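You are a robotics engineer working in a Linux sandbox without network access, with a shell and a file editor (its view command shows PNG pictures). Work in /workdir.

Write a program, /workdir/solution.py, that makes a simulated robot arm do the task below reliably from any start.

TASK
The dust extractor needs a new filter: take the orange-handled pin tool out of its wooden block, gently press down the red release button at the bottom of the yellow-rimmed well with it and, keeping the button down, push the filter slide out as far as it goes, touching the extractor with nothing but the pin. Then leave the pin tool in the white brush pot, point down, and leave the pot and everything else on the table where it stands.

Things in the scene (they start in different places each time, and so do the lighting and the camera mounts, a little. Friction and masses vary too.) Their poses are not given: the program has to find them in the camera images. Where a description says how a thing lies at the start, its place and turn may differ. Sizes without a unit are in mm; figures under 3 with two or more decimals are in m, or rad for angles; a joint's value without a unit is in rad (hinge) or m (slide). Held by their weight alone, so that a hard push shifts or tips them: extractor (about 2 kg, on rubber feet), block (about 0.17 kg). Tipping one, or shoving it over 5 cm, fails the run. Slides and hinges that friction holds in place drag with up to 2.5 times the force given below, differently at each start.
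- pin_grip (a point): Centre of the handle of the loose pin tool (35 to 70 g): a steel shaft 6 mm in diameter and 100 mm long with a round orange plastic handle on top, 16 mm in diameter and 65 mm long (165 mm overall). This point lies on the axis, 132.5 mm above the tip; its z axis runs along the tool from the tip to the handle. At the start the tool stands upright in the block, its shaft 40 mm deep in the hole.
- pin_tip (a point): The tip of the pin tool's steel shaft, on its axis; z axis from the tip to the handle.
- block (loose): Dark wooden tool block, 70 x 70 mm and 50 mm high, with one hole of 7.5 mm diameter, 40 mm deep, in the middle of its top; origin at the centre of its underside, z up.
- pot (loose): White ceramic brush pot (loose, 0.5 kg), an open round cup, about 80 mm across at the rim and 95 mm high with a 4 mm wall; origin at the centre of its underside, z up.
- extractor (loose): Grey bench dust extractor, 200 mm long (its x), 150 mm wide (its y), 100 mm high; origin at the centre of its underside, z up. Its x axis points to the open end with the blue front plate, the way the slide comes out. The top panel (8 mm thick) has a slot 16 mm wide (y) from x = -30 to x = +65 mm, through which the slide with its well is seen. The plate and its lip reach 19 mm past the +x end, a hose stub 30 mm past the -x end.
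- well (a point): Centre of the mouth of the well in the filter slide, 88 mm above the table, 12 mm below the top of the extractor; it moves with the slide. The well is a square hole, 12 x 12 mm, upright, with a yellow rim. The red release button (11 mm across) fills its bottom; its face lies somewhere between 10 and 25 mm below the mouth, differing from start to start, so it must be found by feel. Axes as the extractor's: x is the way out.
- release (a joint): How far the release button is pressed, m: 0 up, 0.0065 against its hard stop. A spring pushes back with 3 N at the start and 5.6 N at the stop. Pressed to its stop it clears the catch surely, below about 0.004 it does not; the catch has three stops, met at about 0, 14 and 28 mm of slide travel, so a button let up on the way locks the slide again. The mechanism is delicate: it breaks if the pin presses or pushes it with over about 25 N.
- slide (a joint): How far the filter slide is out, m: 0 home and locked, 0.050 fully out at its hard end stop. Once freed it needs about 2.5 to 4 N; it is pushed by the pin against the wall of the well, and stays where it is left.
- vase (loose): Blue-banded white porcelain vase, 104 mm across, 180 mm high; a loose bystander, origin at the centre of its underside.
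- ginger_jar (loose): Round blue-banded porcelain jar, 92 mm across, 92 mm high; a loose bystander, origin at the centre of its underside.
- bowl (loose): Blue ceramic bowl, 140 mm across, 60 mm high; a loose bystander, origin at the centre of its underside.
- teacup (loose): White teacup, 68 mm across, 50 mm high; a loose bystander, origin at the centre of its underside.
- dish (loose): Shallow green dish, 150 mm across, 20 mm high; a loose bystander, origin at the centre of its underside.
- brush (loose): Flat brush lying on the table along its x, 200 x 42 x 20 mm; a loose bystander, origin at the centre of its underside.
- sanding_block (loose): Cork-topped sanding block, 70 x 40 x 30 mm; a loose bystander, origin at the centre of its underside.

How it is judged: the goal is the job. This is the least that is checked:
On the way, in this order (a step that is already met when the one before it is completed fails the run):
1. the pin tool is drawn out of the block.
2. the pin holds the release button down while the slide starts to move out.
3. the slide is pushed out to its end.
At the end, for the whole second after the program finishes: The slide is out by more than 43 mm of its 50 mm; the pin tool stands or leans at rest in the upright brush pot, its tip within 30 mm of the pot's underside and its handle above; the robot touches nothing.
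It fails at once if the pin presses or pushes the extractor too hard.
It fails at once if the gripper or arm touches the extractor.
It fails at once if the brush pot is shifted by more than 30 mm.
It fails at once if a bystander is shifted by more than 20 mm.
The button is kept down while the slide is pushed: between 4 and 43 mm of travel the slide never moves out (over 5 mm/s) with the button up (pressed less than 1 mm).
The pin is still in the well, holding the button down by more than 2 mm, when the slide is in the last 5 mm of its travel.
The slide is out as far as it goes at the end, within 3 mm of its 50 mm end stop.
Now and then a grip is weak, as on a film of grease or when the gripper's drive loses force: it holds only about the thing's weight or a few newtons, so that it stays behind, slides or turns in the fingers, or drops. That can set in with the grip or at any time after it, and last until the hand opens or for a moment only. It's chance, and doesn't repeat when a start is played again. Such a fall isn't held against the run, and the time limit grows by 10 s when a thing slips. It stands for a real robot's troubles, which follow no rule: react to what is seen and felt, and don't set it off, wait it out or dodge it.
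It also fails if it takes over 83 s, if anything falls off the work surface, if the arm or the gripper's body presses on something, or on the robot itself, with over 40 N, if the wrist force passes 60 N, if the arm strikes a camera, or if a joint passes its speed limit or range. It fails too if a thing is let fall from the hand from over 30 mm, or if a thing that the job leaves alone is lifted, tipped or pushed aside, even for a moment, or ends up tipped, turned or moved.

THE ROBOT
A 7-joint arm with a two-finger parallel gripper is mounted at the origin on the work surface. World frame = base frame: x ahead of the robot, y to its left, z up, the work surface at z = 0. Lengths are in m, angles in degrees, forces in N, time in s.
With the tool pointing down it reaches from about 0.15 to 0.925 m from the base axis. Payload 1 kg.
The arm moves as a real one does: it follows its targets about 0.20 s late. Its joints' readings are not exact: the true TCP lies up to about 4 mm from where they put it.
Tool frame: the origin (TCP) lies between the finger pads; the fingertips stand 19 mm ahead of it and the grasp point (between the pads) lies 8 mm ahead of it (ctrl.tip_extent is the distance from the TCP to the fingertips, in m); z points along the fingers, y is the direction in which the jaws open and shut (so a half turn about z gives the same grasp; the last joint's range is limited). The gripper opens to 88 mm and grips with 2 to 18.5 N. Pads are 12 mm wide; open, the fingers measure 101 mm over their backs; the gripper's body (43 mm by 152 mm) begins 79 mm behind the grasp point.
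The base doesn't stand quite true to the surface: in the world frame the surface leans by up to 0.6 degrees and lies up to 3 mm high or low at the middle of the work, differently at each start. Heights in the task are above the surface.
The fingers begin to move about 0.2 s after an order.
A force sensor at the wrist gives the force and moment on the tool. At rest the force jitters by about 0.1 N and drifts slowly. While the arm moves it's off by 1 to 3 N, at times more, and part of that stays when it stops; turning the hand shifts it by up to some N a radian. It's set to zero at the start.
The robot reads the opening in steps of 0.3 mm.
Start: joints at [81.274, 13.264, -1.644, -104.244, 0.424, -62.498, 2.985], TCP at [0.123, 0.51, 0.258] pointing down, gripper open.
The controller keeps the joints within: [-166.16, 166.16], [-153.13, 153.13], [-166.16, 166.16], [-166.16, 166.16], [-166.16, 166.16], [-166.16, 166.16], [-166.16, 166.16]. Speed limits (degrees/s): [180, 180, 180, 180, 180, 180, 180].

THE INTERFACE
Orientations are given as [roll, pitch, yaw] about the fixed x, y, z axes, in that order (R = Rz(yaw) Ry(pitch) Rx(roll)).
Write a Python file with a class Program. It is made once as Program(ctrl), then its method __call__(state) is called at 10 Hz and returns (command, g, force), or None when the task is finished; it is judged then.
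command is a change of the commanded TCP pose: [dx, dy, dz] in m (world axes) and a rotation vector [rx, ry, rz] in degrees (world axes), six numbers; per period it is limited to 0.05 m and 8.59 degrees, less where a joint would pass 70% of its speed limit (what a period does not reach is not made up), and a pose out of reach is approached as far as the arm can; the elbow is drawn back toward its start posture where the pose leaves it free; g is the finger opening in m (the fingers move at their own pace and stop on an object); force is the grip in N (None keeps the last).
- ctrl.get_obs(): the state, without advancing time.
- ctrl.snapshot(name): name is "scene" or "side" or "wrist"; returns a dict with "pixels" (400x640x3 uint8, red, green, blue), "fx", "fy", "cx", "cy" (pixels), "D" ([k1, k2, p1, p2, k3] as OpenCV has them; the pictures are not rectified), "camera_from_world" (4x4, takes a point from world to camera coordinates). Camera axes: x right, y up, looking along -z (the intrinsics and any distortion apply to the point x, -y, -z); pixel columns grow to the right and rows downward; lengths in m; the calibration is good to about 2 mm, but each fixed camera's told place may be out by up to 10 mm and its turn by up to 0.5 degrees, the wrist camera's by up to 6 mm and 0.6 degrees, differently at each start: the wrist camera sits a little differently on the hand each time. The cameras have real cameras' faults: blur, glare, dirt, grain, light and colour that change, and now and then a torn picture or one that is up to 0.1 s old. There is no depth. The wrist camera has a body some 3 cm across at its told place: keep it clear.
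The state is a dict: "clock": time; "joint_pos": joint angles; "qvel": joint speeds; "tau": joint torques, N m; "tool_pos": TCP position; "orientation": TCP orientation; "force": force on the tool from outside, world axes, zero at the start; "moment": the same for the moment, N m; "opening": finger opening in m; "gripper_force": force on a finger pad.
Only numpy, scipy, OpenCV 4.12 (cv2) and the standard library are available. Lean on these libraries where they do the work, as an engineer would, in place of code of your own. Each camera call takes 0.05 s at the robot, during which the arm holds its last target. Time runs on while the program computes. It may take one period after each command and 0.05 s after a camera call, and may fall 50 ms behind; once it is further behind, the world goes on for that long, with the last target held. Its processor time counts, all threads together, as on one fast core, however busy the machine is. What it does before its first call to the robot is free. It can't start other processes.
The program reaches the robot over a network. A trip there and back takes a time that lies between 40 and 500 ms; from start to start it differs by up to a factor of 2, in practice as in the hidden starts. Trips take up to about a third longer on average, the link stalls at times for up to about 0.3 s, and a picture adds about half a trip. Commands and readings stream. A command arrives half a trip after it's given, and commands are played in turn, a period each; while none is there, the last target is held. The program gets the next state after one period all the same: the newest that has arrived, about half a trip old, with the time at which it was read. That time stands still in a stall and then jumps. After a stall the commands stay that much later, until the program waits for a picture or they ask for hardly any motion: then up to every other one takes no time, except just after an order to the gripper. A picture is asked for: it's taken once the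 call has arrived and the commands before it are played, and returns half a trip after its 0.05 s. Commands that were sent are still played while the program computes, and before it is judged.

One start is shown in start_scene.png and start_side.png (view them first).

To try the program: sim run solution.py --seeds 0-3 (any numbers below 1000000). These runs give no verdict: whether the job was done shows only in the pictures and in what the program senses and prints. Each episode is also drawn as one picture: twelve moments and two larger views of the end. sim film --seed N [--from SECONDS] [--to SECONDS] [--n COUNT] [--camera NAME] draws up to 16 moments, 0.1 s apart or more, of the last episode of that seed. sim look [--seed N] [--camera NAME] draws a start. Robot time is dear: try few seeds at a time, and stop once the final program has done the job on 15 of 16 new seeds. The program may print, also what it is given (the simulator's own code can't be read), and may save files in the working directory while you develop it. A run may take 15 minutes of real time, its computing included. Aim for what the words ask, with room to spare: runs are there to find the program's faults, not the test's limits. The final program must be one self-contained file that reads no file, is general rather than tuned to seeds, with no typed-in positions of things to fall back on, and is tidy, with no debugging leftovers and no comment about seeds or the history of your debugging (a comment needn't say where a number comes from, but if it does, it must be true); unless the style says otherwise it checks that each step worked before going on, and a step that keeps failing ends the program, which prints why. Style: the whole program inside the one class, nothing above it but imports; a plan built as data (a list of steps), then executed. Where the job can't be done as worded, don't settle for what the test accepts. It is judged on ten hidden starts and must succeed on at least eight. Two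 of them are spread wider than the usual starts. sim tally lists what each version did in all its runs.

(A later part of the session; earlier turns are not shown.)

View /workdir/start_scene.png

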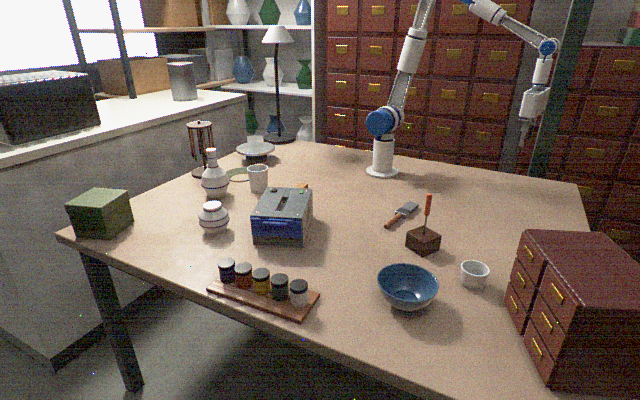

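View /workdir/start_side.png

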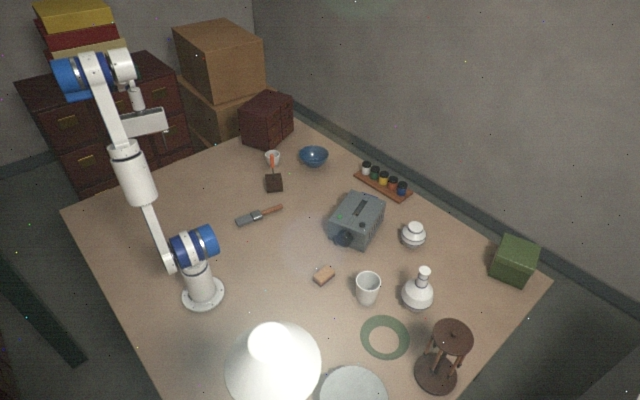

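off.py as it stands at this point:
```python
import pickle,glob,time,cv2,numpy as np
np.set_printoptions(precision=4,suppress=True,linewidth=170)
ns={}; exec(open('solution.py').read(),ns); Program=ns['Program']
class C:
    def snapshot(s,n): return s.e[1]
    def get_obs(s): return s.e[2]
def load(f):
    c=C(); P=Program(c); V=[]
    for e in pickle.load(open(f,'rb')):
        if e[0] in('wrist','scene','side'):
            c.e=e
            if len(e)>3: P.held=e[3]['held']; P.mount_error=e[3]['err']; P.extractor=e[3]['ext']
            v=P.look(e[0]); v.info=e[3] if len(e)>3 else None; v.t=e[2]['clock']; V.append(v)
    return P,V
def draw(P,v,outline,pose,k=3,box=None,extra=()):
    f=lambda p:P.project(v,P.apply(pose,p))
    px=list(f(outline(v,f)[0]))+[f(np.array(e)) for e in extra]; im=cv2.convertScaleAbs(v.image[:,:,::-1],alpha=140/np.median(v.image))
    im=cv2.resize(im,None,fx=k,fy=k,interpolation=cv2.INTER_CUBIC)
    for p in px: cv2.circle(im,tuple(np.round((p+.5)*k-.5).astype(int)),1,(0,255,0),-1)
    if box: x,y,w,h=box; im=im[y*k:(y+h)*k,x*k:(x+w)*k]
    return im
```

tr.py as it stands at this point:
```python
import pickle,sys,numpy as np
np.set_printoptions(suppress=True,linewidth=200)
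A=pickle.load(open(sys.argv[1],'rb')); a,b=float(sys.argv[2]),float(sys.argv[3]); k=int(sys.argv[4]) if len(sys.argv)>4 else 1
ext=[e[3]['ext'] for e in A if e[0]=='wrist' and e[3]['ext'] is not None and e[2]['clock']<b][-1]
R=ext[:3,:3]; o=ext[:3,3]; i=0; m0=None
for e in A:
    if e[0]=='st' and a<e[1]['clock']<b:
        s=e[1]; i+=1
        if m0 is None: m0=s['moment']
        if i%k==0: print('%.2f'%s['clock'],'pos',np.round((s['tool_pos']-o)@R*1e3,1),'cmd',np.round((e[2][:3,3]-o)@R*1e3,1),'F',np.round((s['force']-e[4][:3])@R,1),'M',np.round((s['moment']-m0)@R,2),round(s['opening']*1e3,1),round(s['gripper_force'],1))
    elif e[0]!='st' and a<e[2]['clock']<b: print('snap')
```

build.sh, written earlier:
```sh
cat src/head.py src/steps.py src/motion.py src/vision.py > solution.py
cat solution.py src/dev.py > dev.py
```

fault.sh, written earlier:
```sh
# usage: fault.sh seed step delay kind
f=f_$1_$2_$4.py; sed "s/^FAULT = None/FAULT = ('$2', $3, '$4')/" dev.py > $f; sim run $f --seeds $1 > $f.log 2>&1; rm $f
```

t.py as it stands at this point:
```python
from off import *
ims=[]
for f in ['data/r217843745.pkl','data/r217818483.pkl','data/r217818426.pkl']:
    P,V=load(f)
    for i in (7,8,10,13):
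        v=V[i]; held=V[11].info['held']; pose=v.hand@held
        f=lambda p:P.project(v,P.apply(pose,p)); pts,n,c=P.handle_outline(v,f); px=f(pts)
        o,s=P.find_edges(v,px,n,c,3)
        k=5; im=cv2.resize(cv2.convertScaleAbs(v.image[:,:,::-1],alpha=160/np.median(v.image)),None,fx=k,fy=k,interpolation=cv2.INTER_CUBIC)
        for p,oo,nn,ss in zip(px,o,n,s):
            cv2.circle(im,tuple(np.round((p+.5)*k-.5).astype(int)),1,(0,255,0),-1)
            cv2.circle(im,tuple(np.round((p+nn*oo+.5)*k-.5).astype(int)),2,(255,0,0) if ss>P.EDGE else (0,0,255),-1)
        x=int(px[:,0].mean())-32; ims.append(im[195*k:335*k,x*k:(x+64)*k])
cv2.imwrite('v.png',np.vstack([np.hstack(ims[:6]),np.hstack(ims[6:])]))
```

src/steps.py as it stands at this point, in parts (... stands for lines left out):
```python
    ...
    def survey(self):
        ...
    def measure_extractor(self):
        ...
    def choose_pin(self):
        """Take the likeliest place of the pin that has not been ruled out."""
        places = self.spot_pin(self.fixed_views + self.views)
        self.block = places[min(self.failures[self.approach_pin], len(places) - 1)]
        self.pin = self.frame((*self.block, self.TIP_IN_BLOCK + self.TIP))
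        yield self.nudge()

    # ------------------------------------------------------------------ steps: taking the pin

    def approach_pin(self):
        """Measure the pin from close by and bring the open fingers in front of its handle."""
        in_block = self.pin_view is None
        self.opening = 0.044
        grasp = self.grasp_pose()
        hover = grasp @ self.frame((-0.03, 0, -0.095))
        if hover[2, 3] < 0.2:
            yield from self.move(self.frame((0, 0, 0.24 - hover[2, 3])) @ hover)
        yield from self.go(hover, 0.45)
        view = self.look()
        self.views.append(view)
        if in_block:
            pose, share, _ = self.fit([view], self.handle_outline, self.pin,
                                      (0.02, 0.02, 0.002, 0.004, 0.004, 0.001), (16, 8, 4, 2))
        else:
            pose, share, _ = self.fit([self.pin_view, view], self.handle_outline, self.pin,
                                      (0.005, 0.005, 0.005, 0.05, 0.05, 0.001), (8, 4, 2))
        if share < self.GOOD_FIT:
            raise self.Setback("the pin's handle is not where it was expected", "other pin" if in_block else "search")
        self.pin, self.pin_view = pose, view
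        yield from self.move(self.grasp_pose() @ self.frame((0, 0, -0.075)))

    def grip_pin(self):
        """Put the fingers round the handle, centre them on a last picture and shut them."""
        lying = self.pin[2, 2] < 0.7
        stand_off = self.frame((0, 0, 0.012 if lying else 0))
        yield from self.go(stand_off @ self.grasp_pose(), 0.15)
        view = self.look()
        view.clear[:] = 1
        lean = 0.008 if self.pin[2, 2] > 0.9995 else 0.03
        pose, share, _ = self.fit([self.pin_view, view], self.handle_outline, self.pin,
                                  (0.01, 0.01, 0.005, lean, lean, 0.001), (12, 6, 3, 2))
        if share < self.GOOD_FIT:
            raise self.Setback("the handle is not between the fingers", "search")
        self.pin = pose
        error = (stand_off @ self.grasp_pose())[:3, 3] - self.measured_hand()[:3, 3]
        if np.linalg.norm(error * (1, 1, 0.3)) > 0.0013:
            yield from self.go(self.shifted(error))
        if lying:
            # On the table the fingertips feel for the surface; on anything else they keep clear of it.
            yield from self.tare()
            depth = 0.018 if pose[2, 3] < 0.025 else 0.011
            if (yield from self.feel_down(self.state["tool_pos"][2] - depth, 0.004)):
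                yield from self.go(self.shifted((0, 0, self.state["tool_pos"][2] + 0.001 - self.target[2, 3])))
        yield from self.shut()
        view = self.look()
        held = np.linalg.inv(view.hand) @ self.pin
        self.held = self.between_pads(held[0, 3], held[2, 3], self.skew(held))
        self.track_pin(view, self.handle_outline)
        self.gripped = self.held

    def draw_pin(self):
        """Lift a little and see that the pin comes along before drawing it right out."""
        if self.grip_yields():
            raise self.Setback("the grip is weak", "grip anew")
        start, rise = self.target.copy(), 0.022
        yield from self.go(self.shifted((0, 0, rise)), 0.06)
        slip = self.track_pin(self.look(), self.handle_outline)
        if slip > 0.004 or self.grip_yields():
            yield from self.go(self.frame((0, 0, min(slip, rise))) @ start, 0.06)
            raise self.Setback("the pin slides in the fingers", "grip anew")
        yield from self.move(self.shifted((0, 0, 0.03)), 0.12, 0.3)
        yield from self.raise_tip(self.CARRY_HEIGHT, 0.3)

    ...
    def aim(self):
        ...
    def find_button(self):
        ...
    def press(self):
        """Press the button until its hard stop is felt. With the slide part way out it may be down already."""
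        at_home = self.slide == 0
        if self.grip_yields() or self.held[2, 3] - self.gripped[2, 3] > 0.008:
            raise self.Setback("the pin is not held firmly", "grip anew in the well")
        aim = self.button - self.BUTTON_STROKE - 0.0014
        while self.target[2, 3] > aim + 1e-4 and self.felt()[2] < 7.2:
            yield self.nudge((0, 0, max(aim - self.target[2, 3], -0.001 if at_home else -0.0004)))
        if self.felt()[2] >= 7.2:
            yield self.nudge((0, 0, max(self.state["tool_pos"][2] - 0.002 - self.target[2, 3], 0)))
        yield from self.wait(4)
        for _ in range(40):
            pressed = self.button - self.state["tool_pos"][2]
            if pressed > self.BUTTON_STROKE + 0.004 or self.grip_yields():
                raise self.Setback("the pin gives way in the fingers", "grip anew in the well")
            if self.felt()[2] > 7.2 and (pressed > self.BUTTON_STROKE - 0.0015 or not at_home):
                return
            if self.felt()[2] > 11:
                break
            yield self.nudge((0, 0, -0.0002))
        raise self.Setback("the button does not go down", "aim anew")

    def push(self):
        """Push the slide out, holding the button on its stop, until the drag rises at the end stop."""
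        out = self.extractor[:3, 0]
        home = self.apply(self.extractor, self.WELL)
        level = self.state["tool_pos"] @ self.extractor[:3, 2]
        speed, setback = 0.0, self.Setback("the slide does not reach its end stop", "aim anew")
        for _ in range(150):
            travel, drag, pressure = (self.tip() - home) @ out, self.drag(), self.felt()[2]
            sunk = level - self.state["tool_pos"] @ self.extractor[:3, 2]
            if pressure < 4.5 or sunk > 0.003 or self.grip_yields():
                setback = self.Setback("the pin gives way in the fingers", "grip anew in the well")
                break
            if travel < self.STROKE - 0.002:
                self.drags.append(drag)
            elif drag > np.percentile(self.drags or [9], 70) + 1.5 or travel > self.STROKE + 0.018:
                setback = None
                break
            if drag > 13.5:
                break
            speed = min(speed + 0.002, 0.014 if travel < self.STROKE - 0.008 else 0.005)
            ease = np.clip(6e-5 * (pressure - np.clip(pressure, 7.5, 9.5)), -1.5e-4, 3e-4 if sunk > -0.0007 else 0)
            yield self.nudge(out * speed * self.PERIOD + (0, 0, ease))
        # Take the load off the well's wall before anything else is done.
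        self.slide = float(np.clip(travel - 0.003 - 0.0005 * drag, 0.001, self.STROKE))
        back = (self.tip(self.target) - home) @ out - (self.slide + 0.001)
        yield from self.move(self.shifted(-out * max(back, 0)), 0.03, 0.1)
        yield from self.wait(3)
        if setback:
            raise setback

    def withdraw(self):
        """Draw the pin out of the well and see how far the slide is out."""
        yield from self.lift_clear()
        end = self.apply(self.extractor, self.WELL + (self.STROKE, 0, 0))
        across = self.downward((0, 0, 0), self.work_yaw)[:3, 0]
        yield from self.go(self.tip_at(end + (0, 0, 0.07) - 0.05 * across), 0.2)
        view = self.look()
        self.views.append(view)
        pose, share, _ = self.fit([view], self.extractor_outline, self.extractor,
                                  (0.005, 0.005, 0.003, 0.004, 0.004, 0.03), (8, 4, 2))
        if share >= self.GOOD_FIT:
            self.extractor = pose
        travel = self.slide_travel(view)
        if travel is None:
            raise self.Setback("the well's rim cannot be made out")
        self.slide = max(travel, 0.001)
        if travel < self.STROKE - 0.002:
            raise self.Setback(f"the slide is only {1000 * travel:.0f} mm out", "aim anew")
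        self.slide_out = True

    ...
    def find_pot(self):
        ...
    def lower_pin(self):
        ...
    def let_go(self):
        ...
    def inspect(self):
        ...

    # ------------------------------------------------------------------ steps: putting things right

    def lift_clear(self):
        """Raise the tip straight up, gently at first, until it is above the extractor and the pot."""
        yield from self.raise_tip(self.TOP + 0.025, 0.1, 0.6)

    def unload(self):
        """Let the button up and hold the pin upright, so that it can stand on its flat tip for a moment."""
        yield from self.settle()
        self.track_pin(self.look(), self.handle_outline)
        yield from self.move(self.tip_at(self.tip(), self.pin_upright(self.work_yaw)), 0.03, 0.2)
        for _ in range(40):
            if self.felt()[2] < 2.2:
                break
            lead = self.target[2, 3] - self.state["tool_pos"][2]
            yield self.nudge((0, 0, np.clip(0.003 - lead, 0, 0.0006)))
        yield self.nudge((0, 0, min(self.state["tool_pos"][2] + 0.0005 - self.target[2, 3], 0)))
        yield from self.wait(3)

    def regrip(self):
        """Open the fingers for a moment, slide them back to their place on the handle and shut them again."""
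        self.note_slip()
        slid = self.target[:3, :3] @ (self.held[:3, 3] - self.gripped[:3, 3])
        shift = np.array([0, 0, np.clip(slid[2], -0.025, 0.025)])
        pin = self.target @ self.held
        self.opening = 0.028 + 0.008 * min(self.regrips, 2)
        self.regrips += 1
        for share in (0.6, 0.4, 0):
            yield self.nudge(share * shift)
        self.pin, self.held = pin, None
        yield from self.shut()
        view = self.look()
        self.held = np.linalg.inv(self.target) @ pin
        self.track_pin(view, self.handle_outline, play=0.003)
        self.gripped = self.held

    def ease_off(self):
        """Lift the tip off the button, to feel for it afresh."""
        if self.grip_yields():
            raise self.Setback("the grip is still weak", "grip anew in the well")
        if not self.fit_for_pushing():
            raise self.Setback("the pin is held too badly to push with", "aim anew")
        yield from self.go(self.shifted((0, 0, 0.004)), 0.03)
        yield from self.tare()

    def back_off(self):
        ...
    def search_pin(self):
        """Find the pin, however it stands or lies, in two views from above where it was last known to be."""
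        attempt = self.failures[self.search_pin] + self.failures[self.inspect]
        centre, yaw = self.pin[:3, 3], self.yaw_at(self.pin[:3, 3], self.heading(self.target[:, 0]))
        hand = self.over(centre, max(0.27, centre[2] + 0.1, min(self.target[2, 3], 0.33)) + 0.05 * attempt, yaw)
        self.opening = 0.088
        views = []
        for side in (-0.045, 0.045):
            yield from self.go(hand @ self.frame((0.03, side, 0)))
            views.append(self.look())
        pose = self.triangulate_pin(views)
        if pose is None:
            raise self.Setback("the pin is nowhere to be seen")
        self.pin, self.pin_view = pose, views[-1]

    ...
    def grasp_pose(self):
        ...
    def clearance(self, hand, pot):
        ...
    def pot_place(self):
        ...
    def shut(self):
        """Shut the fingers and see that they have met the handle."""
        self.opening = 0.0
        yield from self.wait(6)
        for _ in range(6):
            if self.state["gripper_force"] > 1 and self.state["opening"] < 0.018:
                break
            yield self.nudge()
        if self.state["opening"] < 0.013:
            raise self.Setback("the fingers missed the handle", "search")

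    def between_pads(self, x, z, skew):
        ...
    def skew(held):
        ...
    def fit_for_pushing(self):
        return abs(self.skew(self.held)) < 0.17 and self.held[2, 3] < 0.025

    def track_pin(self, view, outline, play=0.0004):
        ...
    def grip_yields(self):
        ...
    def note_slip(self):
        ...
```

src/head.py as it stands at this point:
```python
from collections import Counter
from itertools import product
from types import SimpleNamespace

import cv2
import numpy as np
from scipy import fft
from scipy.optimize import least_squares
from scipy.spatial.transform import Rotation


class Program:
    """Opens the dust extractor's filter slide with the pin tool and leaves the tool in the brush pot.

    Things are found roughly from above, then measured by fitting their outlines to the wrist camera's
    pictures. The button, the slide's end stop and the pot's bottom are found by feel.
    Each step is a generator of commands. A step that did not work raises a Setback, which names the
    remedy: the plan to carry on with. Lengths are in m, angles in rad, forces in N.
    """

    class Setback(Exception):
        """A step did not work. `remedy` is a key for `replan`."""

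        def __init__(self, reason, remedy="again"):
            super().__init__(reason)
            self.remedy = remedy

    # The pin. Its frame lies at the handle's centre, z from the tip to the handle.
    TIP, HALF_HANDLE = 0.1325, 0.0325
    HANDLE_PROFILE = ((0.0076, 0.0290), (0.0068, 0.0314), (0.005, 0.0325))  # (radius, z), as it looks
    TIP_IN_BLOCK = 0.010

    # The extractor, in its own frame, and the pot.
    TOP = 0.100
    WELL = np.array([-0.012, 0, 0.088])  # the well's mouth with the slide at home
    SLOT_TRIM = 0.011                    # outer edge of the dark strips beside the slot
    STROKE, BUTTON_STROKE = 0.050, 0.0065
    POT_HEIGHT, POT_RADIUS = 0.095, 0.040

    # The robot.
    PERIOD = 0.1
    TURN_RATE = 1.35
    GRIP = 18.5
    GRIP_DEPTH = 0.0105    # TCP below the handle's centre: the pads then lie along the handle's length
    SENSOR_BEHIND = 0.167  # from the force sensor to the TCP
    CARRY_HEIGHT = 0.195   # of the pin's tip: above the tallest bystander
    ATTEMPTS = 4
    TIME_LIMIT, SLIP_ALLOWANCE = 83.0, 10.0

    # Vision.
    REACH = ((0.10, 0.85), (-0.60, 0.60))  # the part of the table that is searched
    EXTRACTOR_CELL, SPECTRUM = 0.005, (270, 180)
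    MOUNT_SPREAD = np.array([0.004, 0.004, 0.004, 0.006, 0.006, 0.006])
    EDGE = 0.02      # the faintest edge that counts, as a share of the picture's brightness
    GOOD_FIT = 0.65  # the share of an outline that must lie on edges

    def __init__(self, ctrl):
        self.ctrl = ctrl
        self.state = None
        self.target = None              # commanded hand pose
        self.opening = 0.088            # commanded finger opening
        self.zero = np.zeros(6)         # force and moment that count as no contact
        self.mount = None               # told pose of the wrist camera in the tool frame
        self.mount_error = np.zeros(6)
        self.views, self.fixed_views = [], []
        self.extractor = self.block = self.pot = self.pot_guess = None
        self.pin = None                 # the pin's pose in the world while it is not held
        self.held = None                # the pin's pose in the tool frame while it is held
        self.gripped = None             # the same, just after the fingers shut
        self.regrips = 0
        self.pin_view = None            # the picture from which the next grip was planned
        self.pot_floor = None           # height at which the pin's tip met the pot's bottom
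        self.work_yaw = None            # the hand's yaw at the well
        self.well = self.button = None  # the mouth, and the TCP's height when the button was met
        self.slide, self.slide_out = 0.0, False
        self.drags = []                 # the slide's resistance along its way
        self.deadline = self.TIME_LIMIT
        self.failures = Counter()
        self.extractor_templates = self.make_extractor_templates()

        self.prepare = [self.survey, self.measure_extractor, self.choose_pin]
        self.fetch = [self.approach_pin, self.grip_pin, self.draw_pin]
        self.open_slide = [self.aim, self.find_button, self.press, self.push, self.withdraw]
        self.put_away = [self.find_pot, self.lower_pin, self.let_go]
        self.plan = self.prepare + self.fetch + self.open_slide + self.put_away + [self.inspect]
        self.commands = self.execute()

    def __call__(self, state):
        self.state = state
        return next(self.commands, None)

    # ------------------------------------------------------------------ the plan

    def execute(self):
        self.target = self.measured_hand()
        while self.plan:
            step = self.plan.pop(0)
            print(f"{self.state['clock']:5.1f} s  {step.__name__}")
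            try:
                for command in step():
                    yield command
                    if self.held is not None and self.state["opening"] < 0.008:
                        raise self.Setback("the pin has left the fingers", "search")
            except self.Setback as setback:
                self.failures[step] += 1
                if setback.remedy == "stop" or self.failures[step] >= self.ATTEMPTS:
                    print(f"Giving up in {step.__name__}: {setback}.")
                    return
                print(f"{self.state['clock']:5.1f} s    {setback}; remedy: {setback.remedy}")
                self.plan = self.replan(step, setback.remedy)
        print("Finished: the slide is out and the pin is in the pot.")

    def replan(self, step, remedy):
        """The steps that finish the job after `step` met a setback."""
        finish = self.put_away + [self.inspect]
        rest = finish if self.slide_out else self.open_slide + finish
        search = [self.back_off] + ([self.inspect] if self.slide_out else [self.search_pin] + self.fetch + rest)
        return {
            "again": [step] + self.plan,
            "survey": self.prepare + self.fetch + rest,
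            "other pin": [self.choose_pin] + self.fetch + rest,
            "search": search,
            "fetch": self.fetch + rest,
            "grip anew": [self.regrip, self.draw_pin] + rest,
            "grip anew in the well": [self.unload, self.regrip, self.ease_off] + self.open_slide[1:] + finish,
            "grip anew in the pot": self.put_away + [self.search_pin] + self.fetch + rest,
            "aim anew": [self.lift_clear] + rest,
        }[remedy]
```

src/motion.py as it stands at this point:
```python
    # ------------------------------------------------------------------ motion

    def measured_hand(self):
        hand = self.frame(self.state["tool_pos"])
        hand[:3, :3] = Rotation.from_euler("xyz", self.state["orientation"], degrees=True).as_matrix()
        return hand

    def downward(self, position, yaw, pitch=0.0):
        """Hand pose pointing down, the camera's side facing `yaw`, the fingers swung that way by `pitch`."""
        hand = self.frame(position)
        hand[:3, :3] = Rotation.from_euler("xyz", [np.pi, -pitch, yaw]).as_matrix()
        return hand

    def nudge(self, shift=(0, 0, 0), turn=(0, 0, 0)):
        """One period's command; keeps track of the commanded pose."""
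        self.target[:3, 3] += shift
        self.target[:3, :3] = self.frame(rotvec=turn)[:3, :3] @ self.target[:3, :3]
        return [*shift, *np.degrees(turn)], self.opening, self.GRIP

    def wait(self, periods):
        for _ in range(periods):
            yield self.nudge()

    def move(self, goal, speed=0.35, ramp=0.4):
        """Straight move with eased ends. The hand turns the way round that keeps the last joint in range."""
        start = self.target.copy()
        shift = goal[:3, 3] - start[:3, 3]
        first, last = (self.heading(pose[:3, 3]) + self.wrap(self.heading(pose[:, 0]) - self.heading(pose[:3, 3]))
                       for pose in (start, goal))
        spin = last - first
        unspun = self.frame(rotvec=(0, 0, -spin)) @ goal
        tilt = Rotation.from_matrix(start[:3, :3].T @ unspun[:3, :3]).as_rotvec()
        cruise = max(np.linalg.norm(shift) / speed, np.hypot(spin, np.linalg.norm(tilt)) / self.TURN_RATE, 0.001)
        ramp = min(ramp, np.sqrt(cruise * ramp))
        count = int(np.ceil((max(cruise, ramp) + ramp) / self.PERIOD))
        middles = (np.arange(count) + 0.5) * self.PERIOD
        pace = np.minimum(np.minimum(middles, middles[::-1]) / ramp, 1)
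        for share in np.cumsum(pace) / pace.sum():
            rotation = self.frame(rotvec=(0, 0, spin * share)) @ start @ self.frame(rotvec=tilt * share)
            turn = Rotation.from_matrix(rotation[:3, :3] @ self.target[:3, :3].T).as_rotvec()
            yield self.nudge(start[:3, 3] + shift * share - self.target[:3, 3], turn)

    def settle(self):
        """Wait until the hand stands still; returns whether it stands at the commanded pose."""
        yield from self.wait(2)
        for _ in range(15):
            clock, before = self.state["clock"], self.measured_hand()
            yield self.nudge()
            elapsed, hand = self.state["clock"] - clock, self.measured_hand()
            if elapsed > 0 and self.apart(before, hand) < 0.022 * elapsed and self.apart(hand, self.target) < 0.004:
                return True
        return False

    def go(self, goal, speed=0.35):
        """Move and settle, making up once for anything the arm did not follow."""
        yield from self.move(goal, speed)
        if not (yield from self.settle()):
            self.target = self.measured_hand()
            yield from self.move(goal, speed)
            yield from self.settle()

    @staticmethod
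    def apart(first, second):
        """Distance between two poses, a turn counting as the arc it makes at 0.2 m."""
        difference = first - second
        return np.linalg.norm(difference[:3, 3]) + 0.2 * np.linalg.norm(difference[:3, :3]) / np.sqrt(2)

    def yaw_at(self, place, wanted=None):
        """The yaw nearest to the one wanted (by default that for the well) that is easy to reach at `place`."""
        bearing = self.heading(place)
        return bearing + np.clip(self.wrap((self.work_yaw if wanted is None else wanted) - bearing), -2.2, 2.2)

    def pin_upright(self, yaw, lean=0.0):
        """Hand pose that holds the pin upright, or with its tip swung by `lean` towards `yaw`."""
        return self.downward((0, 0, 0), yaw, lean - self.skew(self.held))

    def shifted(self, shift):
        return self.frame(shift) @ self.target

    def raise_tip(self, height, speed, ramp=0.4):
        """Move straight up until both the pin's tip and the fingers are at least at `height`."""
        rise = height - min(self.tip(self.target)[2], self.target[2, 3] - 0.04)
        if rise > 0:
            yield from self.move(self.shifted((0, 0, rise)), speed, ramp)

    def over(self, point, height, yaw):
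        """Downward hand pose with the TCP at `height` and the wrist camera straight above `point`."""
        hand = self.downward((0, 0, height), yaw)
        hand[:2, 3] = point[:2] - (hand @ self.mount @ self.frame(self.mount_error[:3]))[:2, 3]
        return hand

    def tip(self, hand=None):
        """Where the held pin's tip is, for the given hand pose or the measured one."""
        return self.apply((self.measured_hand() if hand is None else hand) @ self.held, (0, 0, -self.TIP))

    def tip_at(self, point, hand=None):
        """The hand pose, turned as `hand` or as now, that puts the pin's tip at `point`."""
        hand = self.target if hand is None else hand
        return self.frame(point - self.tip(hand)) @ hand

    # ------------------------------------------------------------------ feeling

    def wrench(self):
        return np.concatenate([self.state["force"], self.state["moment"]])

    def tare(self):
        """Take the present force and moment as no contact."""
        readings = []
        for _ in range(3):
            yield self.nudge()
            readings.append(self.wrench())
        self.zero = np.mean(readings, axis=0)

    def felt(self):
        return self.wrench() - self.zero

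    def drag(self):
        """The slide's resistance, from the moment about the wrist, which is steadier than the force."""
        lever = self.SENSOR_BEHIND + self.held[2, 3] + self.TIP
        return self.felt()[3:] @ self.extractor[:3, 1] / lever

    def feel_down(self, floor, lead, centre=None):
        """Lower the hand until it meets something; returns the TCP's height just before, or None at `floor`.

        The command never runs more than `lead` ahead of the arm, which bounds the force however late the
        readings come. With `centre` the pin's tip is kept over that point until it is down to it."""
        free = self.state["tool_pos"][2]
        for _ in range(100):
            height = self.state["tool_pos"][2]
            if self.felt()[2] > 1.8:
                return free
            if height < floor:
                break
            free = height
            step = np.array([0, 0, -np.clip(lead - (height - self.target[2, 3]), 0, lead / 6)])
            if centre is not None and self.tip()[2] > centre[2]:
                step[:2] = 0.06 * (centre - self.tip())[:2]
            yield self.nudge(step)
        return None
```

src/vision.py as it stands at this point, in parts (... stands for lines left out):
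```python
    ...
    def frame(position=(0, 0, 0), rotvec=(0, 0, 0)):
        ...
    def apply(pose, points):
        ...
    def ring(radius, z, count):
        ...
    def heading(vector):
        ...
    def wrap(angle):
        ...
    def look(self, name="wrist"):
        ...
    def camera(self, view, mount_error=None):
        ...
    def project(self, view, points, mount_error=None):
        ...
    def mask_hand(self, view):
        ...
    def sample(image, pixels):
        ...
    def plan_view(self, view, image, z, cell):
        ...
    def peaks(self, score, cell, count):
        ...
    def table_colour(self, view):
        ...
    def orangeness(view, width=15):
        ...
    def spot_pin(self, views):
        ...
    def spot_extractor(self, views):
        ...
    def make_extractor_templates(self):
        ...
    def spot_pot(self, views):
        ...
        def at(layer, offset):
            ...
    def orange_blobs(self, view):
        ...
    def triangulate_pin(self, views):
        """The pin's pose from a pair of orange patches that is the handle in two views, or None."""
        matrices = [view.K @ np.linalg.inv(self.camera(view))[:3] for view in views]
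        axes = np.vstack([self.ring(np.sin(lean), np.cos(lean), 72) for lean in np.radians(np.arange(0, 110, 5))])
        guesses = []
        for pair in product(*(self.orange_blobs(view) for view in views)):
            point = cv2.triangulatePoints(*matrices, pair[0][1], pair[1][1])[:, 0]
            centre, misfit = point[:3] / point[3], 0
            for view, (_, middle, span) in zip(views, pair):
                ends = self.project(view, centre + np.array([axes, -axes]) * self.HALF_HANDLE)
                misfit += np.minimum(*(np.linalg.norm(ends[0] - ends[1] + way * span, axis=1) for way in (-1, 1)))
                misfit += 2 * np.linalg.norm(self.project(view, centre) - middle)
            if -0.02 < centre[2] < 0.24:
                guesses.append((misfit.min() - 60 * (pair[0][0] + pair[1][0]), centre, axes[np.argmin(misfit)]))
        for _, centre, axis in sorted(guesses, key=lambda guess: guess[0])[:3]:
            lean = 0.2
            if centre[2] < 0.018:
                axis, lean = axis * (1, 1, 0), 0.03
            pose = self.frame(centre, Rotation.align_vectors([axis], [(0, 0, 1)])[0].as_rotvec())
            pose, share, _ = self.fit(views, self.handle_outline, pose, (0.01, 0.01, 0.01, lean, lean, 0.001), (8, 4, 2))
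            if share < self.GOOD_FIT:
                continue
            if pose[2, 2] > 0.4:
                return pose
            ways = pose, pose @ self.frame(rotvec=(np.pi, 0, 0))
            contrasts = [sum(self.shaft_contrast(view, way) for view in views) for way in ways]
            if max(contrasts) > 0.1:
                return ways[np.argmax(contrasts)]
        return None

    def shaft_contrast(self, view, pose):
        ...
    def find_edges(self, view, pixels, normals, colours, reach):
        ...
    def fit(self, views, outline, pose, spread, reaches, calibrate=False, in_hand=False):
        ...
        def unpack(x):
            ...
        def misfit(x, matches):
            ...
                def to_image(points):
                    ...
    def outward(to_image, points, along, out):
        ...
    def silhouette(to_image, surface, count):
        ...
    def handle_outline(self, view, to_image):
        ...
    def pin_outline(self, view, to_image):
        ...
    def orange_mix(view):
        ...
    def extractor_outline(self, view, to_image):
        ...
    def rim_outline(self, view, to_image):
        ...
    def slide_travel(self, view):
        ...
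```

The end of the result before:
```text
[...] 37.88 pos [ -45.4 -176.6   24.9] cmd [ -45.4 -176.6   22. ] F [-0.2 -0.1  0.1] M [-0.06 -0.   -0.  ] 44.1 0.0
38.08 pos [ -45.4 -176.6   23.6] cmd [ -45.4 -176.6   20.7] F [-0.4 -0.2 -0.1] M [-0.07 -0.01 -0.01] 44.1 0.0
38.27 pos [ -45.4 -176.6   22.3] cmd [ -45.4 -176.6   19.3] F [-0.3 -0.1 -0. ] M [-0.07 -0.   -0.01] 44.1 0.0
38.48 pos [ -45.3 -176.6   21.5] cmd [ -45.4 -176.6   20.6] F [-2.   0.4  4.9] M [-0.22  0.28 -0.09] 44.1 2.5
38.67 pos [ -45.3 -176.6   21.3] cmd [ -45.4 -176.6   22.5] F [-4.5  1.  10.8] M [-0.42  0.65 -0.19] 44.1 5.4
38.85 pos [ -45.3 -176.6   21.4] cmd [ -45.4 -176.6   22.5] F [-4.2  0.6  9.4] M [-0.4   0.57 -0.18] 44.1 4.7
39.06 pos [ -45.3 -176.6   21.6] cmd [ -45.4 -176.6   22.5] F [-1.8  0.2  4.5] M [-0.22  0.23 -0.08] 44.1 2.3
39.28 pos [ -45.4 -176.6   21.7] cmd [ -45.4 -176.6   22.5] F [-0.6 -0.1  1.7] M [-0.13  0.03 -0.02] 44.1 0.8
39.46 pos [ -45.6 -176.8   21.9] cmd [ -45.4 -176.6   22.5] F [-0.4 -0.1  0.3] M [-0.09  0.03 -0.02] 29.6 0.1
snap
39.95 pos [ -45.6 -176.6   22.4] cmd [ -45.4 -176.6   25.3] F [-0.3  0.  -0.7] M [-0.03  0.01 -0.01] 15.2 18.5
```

```bash
cd /workdir; cat > t.py <<'E'
from off import *
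files=[f for f in sorted(glob.glob('data/r21[789]*.pkl')) if f>'data/r2178']
data=[load(f) for f in files]
def outline_for(bot,top,r):
    def o(self,view,to_image):
        prof=[(r,-bot+0.0035),(r-.0008,-bot+.0011),(r-.0026,-bot),(r,top-0.0035),(r-.0008,top-.0011),(r-.0026,top)]
        surface=np.vstack([self.ring(a,z,32) for a,z in prof]); p,n=self.silhouette(to_image,surface,56)
        return p,n,np.tile(self.orange_mix(view),(len(p),1))
    return o
for bot,top,r in ((.0325,.0325,.0076),(.0315,.0325,.0076),(.0325,.0335,.0076),(.0315,.0335,.0076),(.0325,.0325,.0078),(.0325,.0325,.0074)):
    Program.handle_outline=outline_for(bot,top,r); R=[]
    for P,V in data:
        P.mount_error=V[7].info['err']
        i=[k for k,v in enumerate(V) if v.info['held'] is not None and k>9 and P.tip.__name__ and abs((v.hand@v.info['held'])[2,3]-.275)<.02][0]
        pose=P.frame((V[7].hand@np.array([0,0,-.0105,1]))[:3]); V[7].clear[:]=1
        p,q,_=P.fit([V[6],V[7]],P.handle_outline,pose,(0.01,0.01,0.005,.03,.03,0.001),(12,6,3,2))
        h0=np.linalg.inv(V[7].hand)@p
        h=P.between_pads(0,-.011,0)
        h1,q1,_=P.fit([V[i]],P.pin_outline,h,(.003,.001,.01,.004,.03,.001),(6,3,2),in_hand=True)
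        h2,q2,_=P.fit([V[i]],P.handle_outline,h,(.003,.001,.01,.004,.03,.001),(6,3,2),in_hand=True)
        R.append([h0[0,3]*1e3,h0[2,3]*1e3,P.skew(h0)*1e3,h1[0,3]*1e3,h1[2,3]*1e3,P.skew(h1)*1e3,h2[0,3]*1e3,h2[2,3]*1e3,P.skew(h2)*1e3])
    R=np.array(R); print(bot,top,r,len(R),np.round(np.median(R,0),1),np.round(R.std(0),1))
    if r==.0076 and bot==top: print(np.round(R,1))
E
python3 t.py
```

```text
Traceback (most recent call last):
  File "/workdir/t.py", line 14, in <module>
    i=[k for k,v in enumerate(V) if v.info['held'] is not None and k>9 and P.tip.__name__ and abs((v.hand@v.info['held'])[2,3]-.275)<.02][0]
      ~~~~~~~~~~~~~~~~~~~~~~~~~~~~~~~~~~~~~~~~~~~~~~~~~~~~~~~~~~~~~~~~~~~~~~~~~~~~~~~~~~~~~~~~~~~~~~~~~~~~~~~~~~~~~~~~~~~~~~~~~~~~~~~~~~~^^^
IndexError: list index out of range
```

```bash
cd /workdir; sed -i "s/ and P.tip.__name__ and abs((v.hand@v.info\['held'\])\[2,3\]-.275)<.02\]\[0\]/ and v.hand[2,3]>.24][0]/" t.py; python3 t.py
```

```text
Traceback (most recent call last):
  File "/workdir/t.py", line 14, in <module>
    i=[k for k,v in enumerate(V) if v.info['held'] is not None and k>9 and v.hand[2,3]>.24][0]
      ~~~~~~~~~~~~~~~~~~~~~~~~~~~~~~~~~~~~~~~~~~~~~~~~~~~~~~~~~~~~~~~~~~~~~~~~~~~~~~~~~~~~~^^^
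IndexError: list index out of range
```

```bash
cd /workdir; sed -i "s/if f>'data\/r2178'\]/if f>'data\/r2178' and 'r2185099' not in f and 'r2192916' not in f]/" t.py; python3 t.py
```

```text
0.0325 0.0325 0.0076 6 [  0.5 -12.7 -13.9   0.  -11.9 -13.4  -0.  -12.2 -12.9] [ 0.3  1.5  5.7  0.5  1.1  5.9  1.   1.  15.8]
[[  0.4 -14.5 -22.   -0.8 -12.3 -14.2  -0.9 -12.2 -11.4]
 [  1.  -14.9 -13.7  -0.5  -9.7 -16.7  -0.5  -9.7 -14.4]
 [  0.5 -11.9  -3.6   0.4 -11.8  -3.9   0.5 -11.8  -3.9]
 [  0.2 -10.5 -18.9   0.6 -10.5 -21.4   2.  -12.6 -46.6]
 [  0.4 -12.  -14.2   0.4 -11.9 -12.6   0.9 -12.7 -25.3]
 [  0.6 -13.3 -12.8  -0.3 -12.7  -6.7  -0.6 -12.2   1.4]]
0.0315 0.0325 0.0076 6 [  0.6 -12.5  -7.2   0.6 -12.4 -15.6   0.1 -12.1  -3.1] [ 0.3  1.5  6.1  0.6  0.9  6.5  1.1  1.1 16.3]
0.0325 0.0335 0.0076 6 [  0.3 -11.8 -20.3  -0.5 -10.5 -13.7  -0.2 -11.3 -20.7] [ 0.3  1.5  5.3  0.6  1.1  5.9  1.   1.1 15. ]
0.0315 0.0335 0.0076 6 [  0.5 -11.7 -13.9   0.1 -11.  -15.5   0.  -11.3 -13.4] [ 0.3  1.5  5.8  0.6  1.1  5.9  1.   1.  15.5]
0.0325 0.0325 0.0078 6 [  0.3 -12.2 -21.3  -1.4 -10.1  -6.7  -1.5 -10.2  -3.7] [ 0.3  1.6  6.2  0.7  1.   6.5  1.1  1.  16.9]
0.0325 0.0325 0.0074 6 [  0.7 -13.   -6.4   1.4 -13.7 -19.9   1.4 -14.3 -23.4] [ 0.2  1.5  6.   0.5  1.2  5.4  0.9  1.  14. ]
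```

```bash
cd /workdir; python3 - <<'E'
def cut(s,a,b,new):
    i=s.index(a); j=s.index(b,i); return s[:i]+new+s[j:]
def rep(s,a,b):
    assert a in s,a
    return s.replace(a,b)
s=open('src/steps.py').read()
s=cut(s,"    def approach_pin","        yield from self.shut()",'''    def approach_pin(self):
        """Measure the pin from close by and bring the open fingers in front of its handle."""
        self.opening = 0.044
        hover = self.grasp_pose() @ self.frame((-0.03, 0, -0.095))
        if hover[2, 3] < 0.2:
            yield from self.move(self.frame((0, 0, 0.22 - hover[2, 3])) @ hover)
        yield from self.go(hover, 0.45)
        view = self.look()
        self.views.append(view)
        in_block = self.gripped is None and self.failures[self.grip_pin] == 0
        lean = 0.004 if in_block else 0.015
        pose, share, _ = self.fit([view], self.handle_outline, self.pin,
                                  (0.02, 0.02, 0.002, lean, lean, 0.001), (16, 8, 4, 2))
        if share < self.GOOD_FIT:
            raise self.Setback("the pin's handle is not where it was expected", "other pin" if in_block else "search")
        self.pin, self.pin_view = pose, view
        self.grasp = self.grasp_pose()
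        yield from self.move(self.grasp @ self.frame((0, 0, -0.075)))

    def grip_pin(self):
        """Put the fingers round the handle, centre them on a last picture and shut them."""
        lying = self.pin[2, 2] < 0.7
        goal = self.frame((0, 0, 0.01 if lying else 0)) @ self.grasp
        yield from self.go(goal, 0.15)
        view = self.look()
        view.clear[:] = 1
        lean = 0.005 if self.pin[2, 2] > 0.9995 else 0.03
        pose, share, _ = self.fit([self.pin_view, view], self.handle_outline, self.pin,
                                  (0.01, 0.01, 0.005, lean, lean, 0.001), (12, 6, 3, 2))
        if share < self.GOOD_FIT:
            raise self.Setback("the handle is not between the fingers", "search")
        error = goal[:3, 3] + pose[:3, 3] - self.pin[:3, 3] - self.state["tool_pos"]
        self.pin = pose
        if np.linalg.norm(error * (1, 1, 0.3)) > (0.004 if lying else 0.0013):
            yield from self.go(self.shifted(error))
            error[2] = 0
        if lying:
            # On the table the fingertips feel for the surface; on anything else they keep clear of it.
            yield from self.tare()
            depth = (0.017 if pose[2, 3] < 0.025 else 0.009) - error[2]
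            contact = yield from self.feel_down(self.state["tool_pos"][2] - depth, 0.005)
            yield self.nudge((0, 0, (self.state["tool_pos"][2] if contact is None else contact + 0.001) - self.target[2, 3]))
''')
s=rep(s,"""        if self.grip_yields() or self.held[2, 3] - self.gripped[2, 3] > 0.008:
            raise self.Setback("the pin is not held firmly", "grip anew in the well")
""","")
s=rep(s,"self.held[2, 3] < 0.025","self.held[2, 3] < 0.008")
s=cut(s,"    def unload","    def ease_off",'''    def unload(self):
        """Let the button up under the tip, so that the pin can stand on it for a moment."""
        yield from self.settle()
        self.track_pin(self.look(), self.handle_outline)
        yield from self.move(self.tip_at(self.tip(), self.pin_upright(self.work_yaw)), 0.03, 0.2)
        touching = self.state["tool_pos"][2]
        for _ in range(50):
            if self.felt()[2] < 2.6:
                break
            touching = self.state["tool_pos"][2]
            yield self.nudge((0, 0, np.clip(0.0022 + touching - self.target[2, 3], 0, 0.0005)))
        yield self.nudge((0, 0, touching - 0.0003 - self.target[2, 3]))
        yield from self.wait(4)

    def regrip(self):
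        """Open the fingers for too short a time for the pin to topple, and shut them again.

        If the pin has slid far, or the last fresh grip did not help, they open for longer and
        go back to their place on the handle meanwhile."""
        self.note_slip()
        slid = (self.target[:3, :3] @ (self.held[:3, 3] - self.gripped[:3, 3]))[2]
        shares = (0, 0) if abs(slid) < 0.012 and self.regrips == 0 else (0, 0.7, 0.3)
        self.pin, self.held = self.target @ self.held, None
        self.opening = 0.028 + 0.008 * min(self.regrips, 2)
        self.regrips += 1
        for share in shares:
            yield self.nudge((0, 0, share * np.clip(slid, -0.022, 0.022)))
        yield from self.shut()
        view = self.look()
        self.held = np.linalg.inv(self.target) @ self.pin
        self.track_pin(view, self.handle_outline, play=0.003)
        self.gripped = self.held

''')
s=rep(s,"""        yield from self.move(self.shifted((0, 0, 0.03)), 0.12, 0.3)
""","""        self.regrips = 0
        yield from self.move(self.shifted((0, 0, 0.03)), 0.12, 0.3)
""")
s=rep(s,"self.pin, self.pin_view = pose, views[-1]","self.pin = pose")
s=rep(s,"""        if self.state["opening"] < 0.013:
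            raise""","""        if self.state["opening"] < 0.013:
            raise""")
open('src/steps.py','w').write(s)

s=open('src/motion.py').read()
s=rep(s,"""        return self.downward((0, 0, 0), yaw, lean - self.skew(self.held))""","""        skew = self.skew(self.held)
        return self.downward((0, 0, 0), yaw, lean - (skew if abs(skew) > self.SKEW_NOISE else 0))""")
s=rep(s,'''        """Move and settle, making up once for anything the arm did not follow."""
        yield from self.move(goal, speed)
        if not (yield from self.settle()):
            self.target = self.measured_hand()
''','''        """Move and settle, making up once for anything the arm did not follow, unless it is held back."""
        force = self.state["force"][2]
        yield from self.move(goal, speed)
        if not (yield from self.settle()):
            self.target = self.measured_hand()
            if self.state["force"][2] - force > 8:
                return
''')
open('src/motion.py','w').write(s)
s=open('src/head.py').read()
s=rep(s,"    TIP_IN_BLOCK = 0.010\n","    TIP_IN_BLOCK = 0.010\n    SKEW_NOISE = 0.04  # a smaller turn in the fingers cannot be told from none\n")
s=rep(s,"        self.pin_view = None            # the picture from which the next grip was planned\n","        self.grasp = self.pin_view = None  # the planned grip, and the picture it was planned from\n")
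open('src/head.py','w').write(s)
s=open('src/vision.py').read()
s=rep(s,"if max(contrasts) > 0.1:","if max(contrasts) > 0.03 + 1.5 * min(contrasts):")
open('src/vision.py','w').write(s)
E
sh build.sh
cat > t.py <<'E'
from off import *
sc=Program.shaft_contrast
def f(s,v,p):
    r=sc(s,v,p); print('   contrast',round(float(r),3)); return r
Program.shaft_contrast=f
for fn,idx in (('data/r219291622.pkl',(11,13)),('data/r218894358.pkl',(12,15))):
    P,V=load(fn); print([round(v.t,1) for v in V])
    for i in idx:
        p=P.triangulate_pin(V[i:i+2]); print(i,None if p is None else (p[:3,3],p[:3,2]))
E
python3 t.py;  sh fault.sh 8 find_button 0 grease; sh fault.sh 11 push 3 grease; sh fault.sh 12 find_pot 1.0 drop; cat f_*.log | grep -v "fit "; rm f_*.log
```

```text
[0.2, 0.4, 0.6, 3.2, 7.4, 11.1, 13.7, 15.8, 16.7, 17.9, 19.2, 25.1, 26.5, 28.2, 29.8, 32.6, 34.9, 39.9, 41.2, 45.8, 48.6, 56.2, 57.6, 59.2, 61.2, 62.5, 63.9, 67.7]
   contrast 0.0
   contrast 0.0
   contrast 0.0
   contrast 0.0
   contrast 0.0
   contrast 0.0
   contrast 0.0
   contrast 0.0
   contrast 0.0
   contrast 0.0
   contrast 0.0
   contrast 0.0
11 None
   contrast 0.441
   contrast 0.272
   contrast 0.0
   contrast 0.0
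13 (array([ 0.5569, -0.1094,  0.0075]), array([0.0373, 0.9989, 0.0286]))
[0.2, 0.4, 0.7, 3.4, 5.7, 9.3, 11.7, 13.7, 14.6, 15.9, 20.0, 29.8, 36.0, 37.4, 40.9, 46.2, 47.9, 52.2, 57.2, 58.6, 63.1, 68.0, 69.5, 73.9]
   contrast 0.0
   contrast 0.0
   contrast 0.265
   contrast 0.346
12 (array([ 0.2837, -0.1166,  0.0043]), array([-0.8882, -0.4566, -0.0504]))
   contrast 0.0
   contrast 0.0
   contrast 0.292
   contrast 0.203
15 (array([ 0.2858, -0.1148,  0.0104]), array([-0.8953, -0.4454, -0.0029]))
seed 11: ran (60.28 s, 0.33 s of it while the program computed)
  peaks (forces smoothed over 0.04 s; joint_speed as a share of its limit): {'wrist_N': 13.18, 'joint_speed': 0.45}
  printed:
      0.0 s  survey
      3.1 s  measure_extractor
      9.7 s  choose_pin
      9.9 s  approach_pin
     12.5 s  grip_pin
     15.6 s  draw_pin
     18.4 s  aim
            travel -0.0004999999999999831
     22.3 s  find_button
     27.3 s  press
     28.6 s  push
            INJECT 31.6667
     32.7 s    the pin gives way in the fingers; remedy: grip anew in the well
     32.7 s  unload
     34.0 s  regrip
     35.1 s  ease_off
     36.2 s  find_button
     37.3 s  press
     38.4 s  push
     42.6 s  withdraw
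            travel 0.05000000000000006
     45.4 s  find_pot
     47.9 s  lower_pin
     54.2 s  let_go
     56.0 s  inspect
    Finished: the slide is out and the pin is in the pot.
    LOG /workdir/data/r219900290.pkl
seed 11 drawn, picture: /workdir/pics/film_28_11.png
1 run
seed 12: ran (43.47 s, 0.47 s of it while the program computed)
  peaks (forces smoothed over 0.04 s; joint_speed as a share of its limit): {'wrist_N': 13.97, 'joint_speed': 0.66}
  printed:
      0.0 s  survey
      3.2 s  measure_extractor
      9.0 s  choose_pin
      9.2 s  approach_pin
     11.6 s  grip_pin
     14.4 s  draw_pin
     17.2 s  aim
            travel 1.734723475976807e-17
     20.9 s  find_button
     26.1 s  press
     27.5 s  push
     34.2 s  withdraw
            travel 0.05050000000000006
     36.9 s  find_pot
            INJECT 37.7
     38.7 s    the pin has left the fingers; remedy: search
     38.7 s  back_off
     39.0 s  inspect
     41.9 s    the pin is not in the pot; remedy: fetch
     41.9 s  approach_pin
    Giving up in approach_pin: the pin lies where the hand cannot reach it without touching something.
    LOG /workdir/data/r220033243.pkl
seed 12 drawn, picture: /workdir/pics/film_29_12.png
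1 run
seed 8: ran (60.53 s, 0.4 s of it while the program computed)
  peaks (forces smoothed over 0.04 s; joint_speed as a share of its limit): {'wrist_N': 14.11, 'joint_speed': 0.45}
  printed:
      0.0 s  survey
      3.4 s  measure_extractor
      9.3 s  choose_pin
      9.5 s  approach_pin
     12.3 s  grip_pin
     14.7 s  draw_pin
     17.6 s  aim
            travel -0.0004999999999999831
     21.8 s  find_button
            INJECT 21.7833
     26.8 s  press
     29.3 s    the pin gives way in the fingers; remedy: grip anew in the well
     29.3 s  unload
     32.1 s  regrip
     33.2 s  ease_off
     34.3 s  find_button
     35.1 s  press
     36.1 s  push
     43.4 s  withdraw
            travel 0.05000000000000006
     45.9 s  find_pot
     48.5 s  lower_pin
     54.3 s  let_go
     56.1 s  inspect
    Finished: the slide is out and the pin is in the pot.
    LOG /workdir/data/r219706060.pkl
seed 8 drawn, picture: /workdir/pics/film_27_8.png
1 run
```

```bash
cd /workdir; cat > t.py <<'E'
from off import *
ims=[]
for fn,i in (('data/r219291622.pkl',11),('data/r220033243.pkl',-2)):
    P,V=load(fn); ims.append(np.hstack([cv2.convertScaleAbs(v.image[:,:,::-1],alpha=140/np.median(v.image)) for v in (V[i],V[i+1])]))
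p=P.triangulate_pin(V[-2:]); print(p[:3,3],p[:3,2],P.extractor[:3,3])
cv2.imwrite('v.png',np.vstack(ims))
E
python3 t.py
```

View /workdir/v.png

```text
[0.6415 0.3949 0.0313] [-0.812  -0.3509  0.4665] [0.6135 0.0141 0.0041]
```

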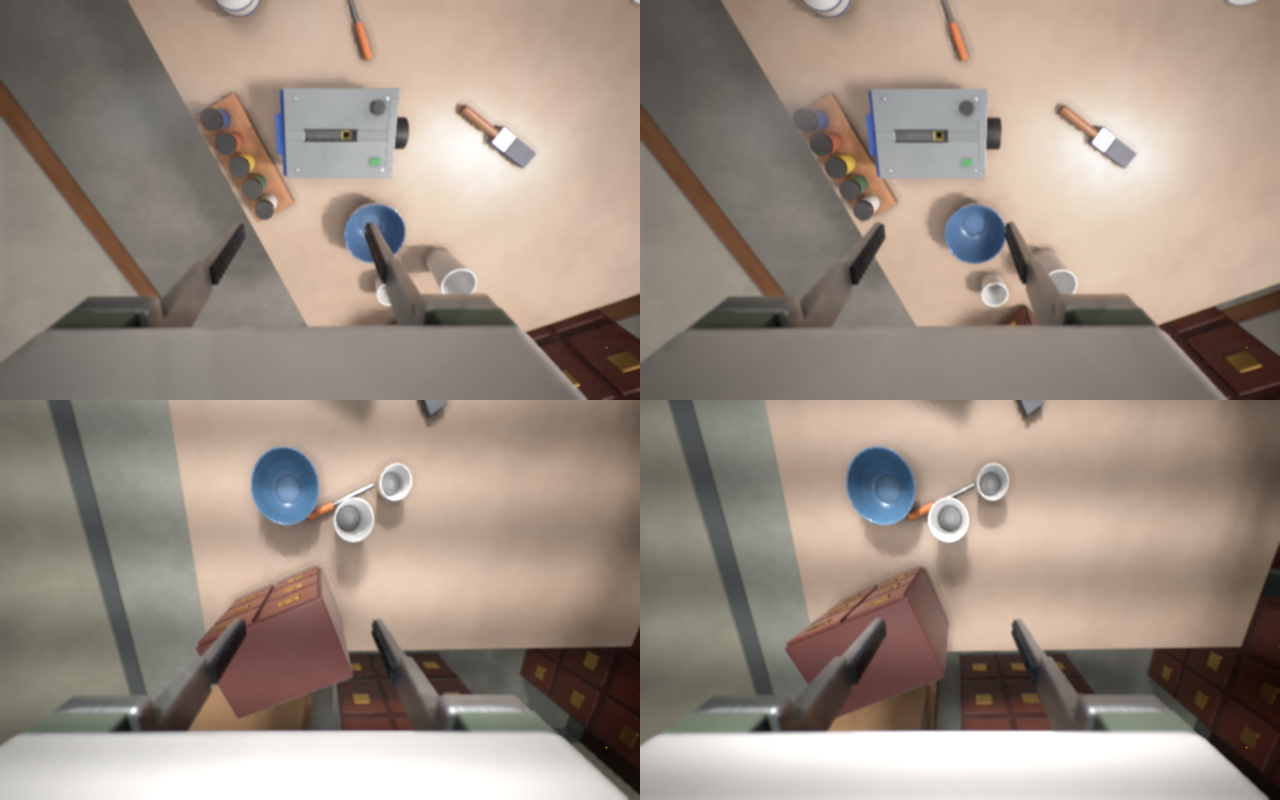

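```bash
cd /workdir; python3 - <<'E'
def rep(s,a,b):
    assert a in s,a
    return s.replace(a,b)
s=open('src/steps.py').read()
s=rep(s,"places[min(self.failures[self.approach_pin], len(places) - 1)]","places[self.failures[self.approach_pin] // 2]")
s=rep(s,'"""Take the likeliest place of the pin that has not been ruled out."""','"""Take the likeliest place of the pin; two failed looks rule a place out."""')
s=rep(s,"self.frame((0.03, side, 0))","self.frame((0.045, side, 0))")
s=rep(s,"""        yield from self.go(self.tip_at(end + (0, 0, 0.07) - 0.05 * across), 0.2)
""","""        attempt = self.failures[self.withdraw]
        yield from self.go(self.tip_at(end + (0, 0, 0.07) - (0.05 + 0.012 * attempt) * across), 0.2)
""")
s=rep(s,"""        if travel is None:
            raise self.Setback("the well's rim cannot be made out")
        self.slide = max(travel, 0.001)
""","""        if travel is None and attempt < 2:
            raise self.Setback("the well's rim cannot be made out")
        if travel is None:
            print("The slide cannot be seen; going by the end stop that was felt.")
            travel = self.STROKE
        self.slide = max(travel, 0.001)
""")
open('src/steps.py','w').write(s)
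s=open('src/vision.py').read()
s=rep(s,"""            if pose[2, 2] > 0.4:
                return pose
""","""            if pose[2, 2] > 0.4 and self.apply(pose, (0, 0, -self.TIP))[2] > -0.02:
                return pose
""")
open('src/vision.py','w').write(s)
E
sh build.sh
cat > t.py <<'E'
from off import *
def tri(P,vs,ps):
    M=[v.K@np.linalg.inv(P.camera(v))[:3] for v in vs]; p=cv2.triangulatePoints(*M,np.array(ps[0],float),np.array(ps[1],float))[:,0]; return p[:3]/p[3]
P,V=load('data/r220033243.pkl')
for a,b in (((199,248),(147,248)),((351,278),(307,243)),((318,168),(282,168)),((238,316),(190,316))): print(tri(P,V[-2:],(a,b)))
P,V=load('data/s1799215742670.pkl')
print('cab',tri(P,V[:2],((528,225),(249,113))),'rack',tri(P,V[:2],((190,114),(461,327))))
for f in sorted(glob.glob('data/r2*.pkl')):
    A=pickle.load(open(f,'rb')); E=[e[3]['ext'] for e in A if e[0]=='wrist' and e[3]['ext'] is not None][-1]
    d=[(e[1]['moment']-e[4][3:])@E[:3,1]/.289 for e in A if e[0]=='st' and len(e[4])==6 and 0.005<(e[1]['tool_pos']-E[:3,3])@E[:3,0]<0.03 and e[1]['tool_pos'][2]<.2 and abs((e[1]['tool_pos']-E[:3,3])@E[:3,1])<.01]
    if d: print(f,round(np.median(d),1))
E
python3 t.py
sed "s/70) + 1.5 or travel > self.STROKE + 0.018/70) + 99 or drag > 10.5 or travel > self.STROKE + 0.025/" dev.py > f.py; sim run f.py --seeds 13 | grep -v "fit " | tee o.log; python3 tr.py $(grep -o "data/r.*pkl" o.log) 31 39 2; rm f.py
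```

```text
[0.8507 0.6024 0.2098]
[0.5869 0.5605 0.3092]
[0.6478 0.5207 0.0095]
[0.7971 0.7338 0.2153]
cab [0.6371 0.5202 0.1999] rack [ 0.3664 -0.6673  0.2103]
data/r217818426.pkl 3.1
data/r217818483.pkl 5.3
data/r217819529.pkl 4.3
data/r217843745.pkl 2.5
data/r219082465.pkl 0.4
data/r219291622.pkl 3.3
data/r219706060.pkl 4.8
data/r219900290.pkl 0.6
data/r220033243.pkl 4.4
seed 13: stopped at 83.00 s: out of time (83.0 s, 0.16 s of it while the program computed)
  peaks (forces smoothed over 0.04 s; joint_speed as a share of its limit): {'wrist_N': 14.42, 'joint_speed': 0.55}
  printed:
      0.0 s  survey
      3.6 s  measure_extractor
     10.0 s  choose_pin
     10.1 s  approach_pin
     12.8 s  grip_pin
     15.7 s  draw_pin
     18.7 s  aim
            travel 1.734723475976807e-17
     22.8 s  find_button
     28.3 s  press
     29.2 s  push
     40.1 s    the pin gives way in the fingers; remedy: grip anew in the well
     40.1 s  unload
     42.6 s  regrip
     43.8 s  ease_off
     44.9 s  find_button
     46.2 s  press
     48.1 s  push
     55.0 s    the pin gives way in the fingers; remedy: grip anew in the well
     55.0 s  unload
     57.6 s  regrip
     58.9 s  ease_off
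     60.0 s  find_button
     61.3 s  press
     63.4 s  push
     70.4 s    the pin gives way in the fingers; remedy: grip anew in the well
     70.4 s  unload
     72.9 s  regrip
     74.3 s  ease_off
     75.4 s  find_button
     76.7 s  press
     78.7 s  push
    LOG /workdir/data/r220369495.pkl
    LOG /workdir/data/r220369495.pkl
seed 13 drawn, picture: /workdir/pics/film_30_13.png
1 run
Traceback (most recent call last):
  File "/workdir/tr.py", line 3, in <module>
    A=pickle.load(open(sys.argv[1],'rb')); a,b=float(sys.argv[2]),float(sys.argv[3]); k=int(sys.argv[4]) if len(sys.argv)>4 else 1
                                               ~~~~~^^^^^^^^^^^^^
ValueError: could not convert string to float: 'data/r220369495.pkl'
```

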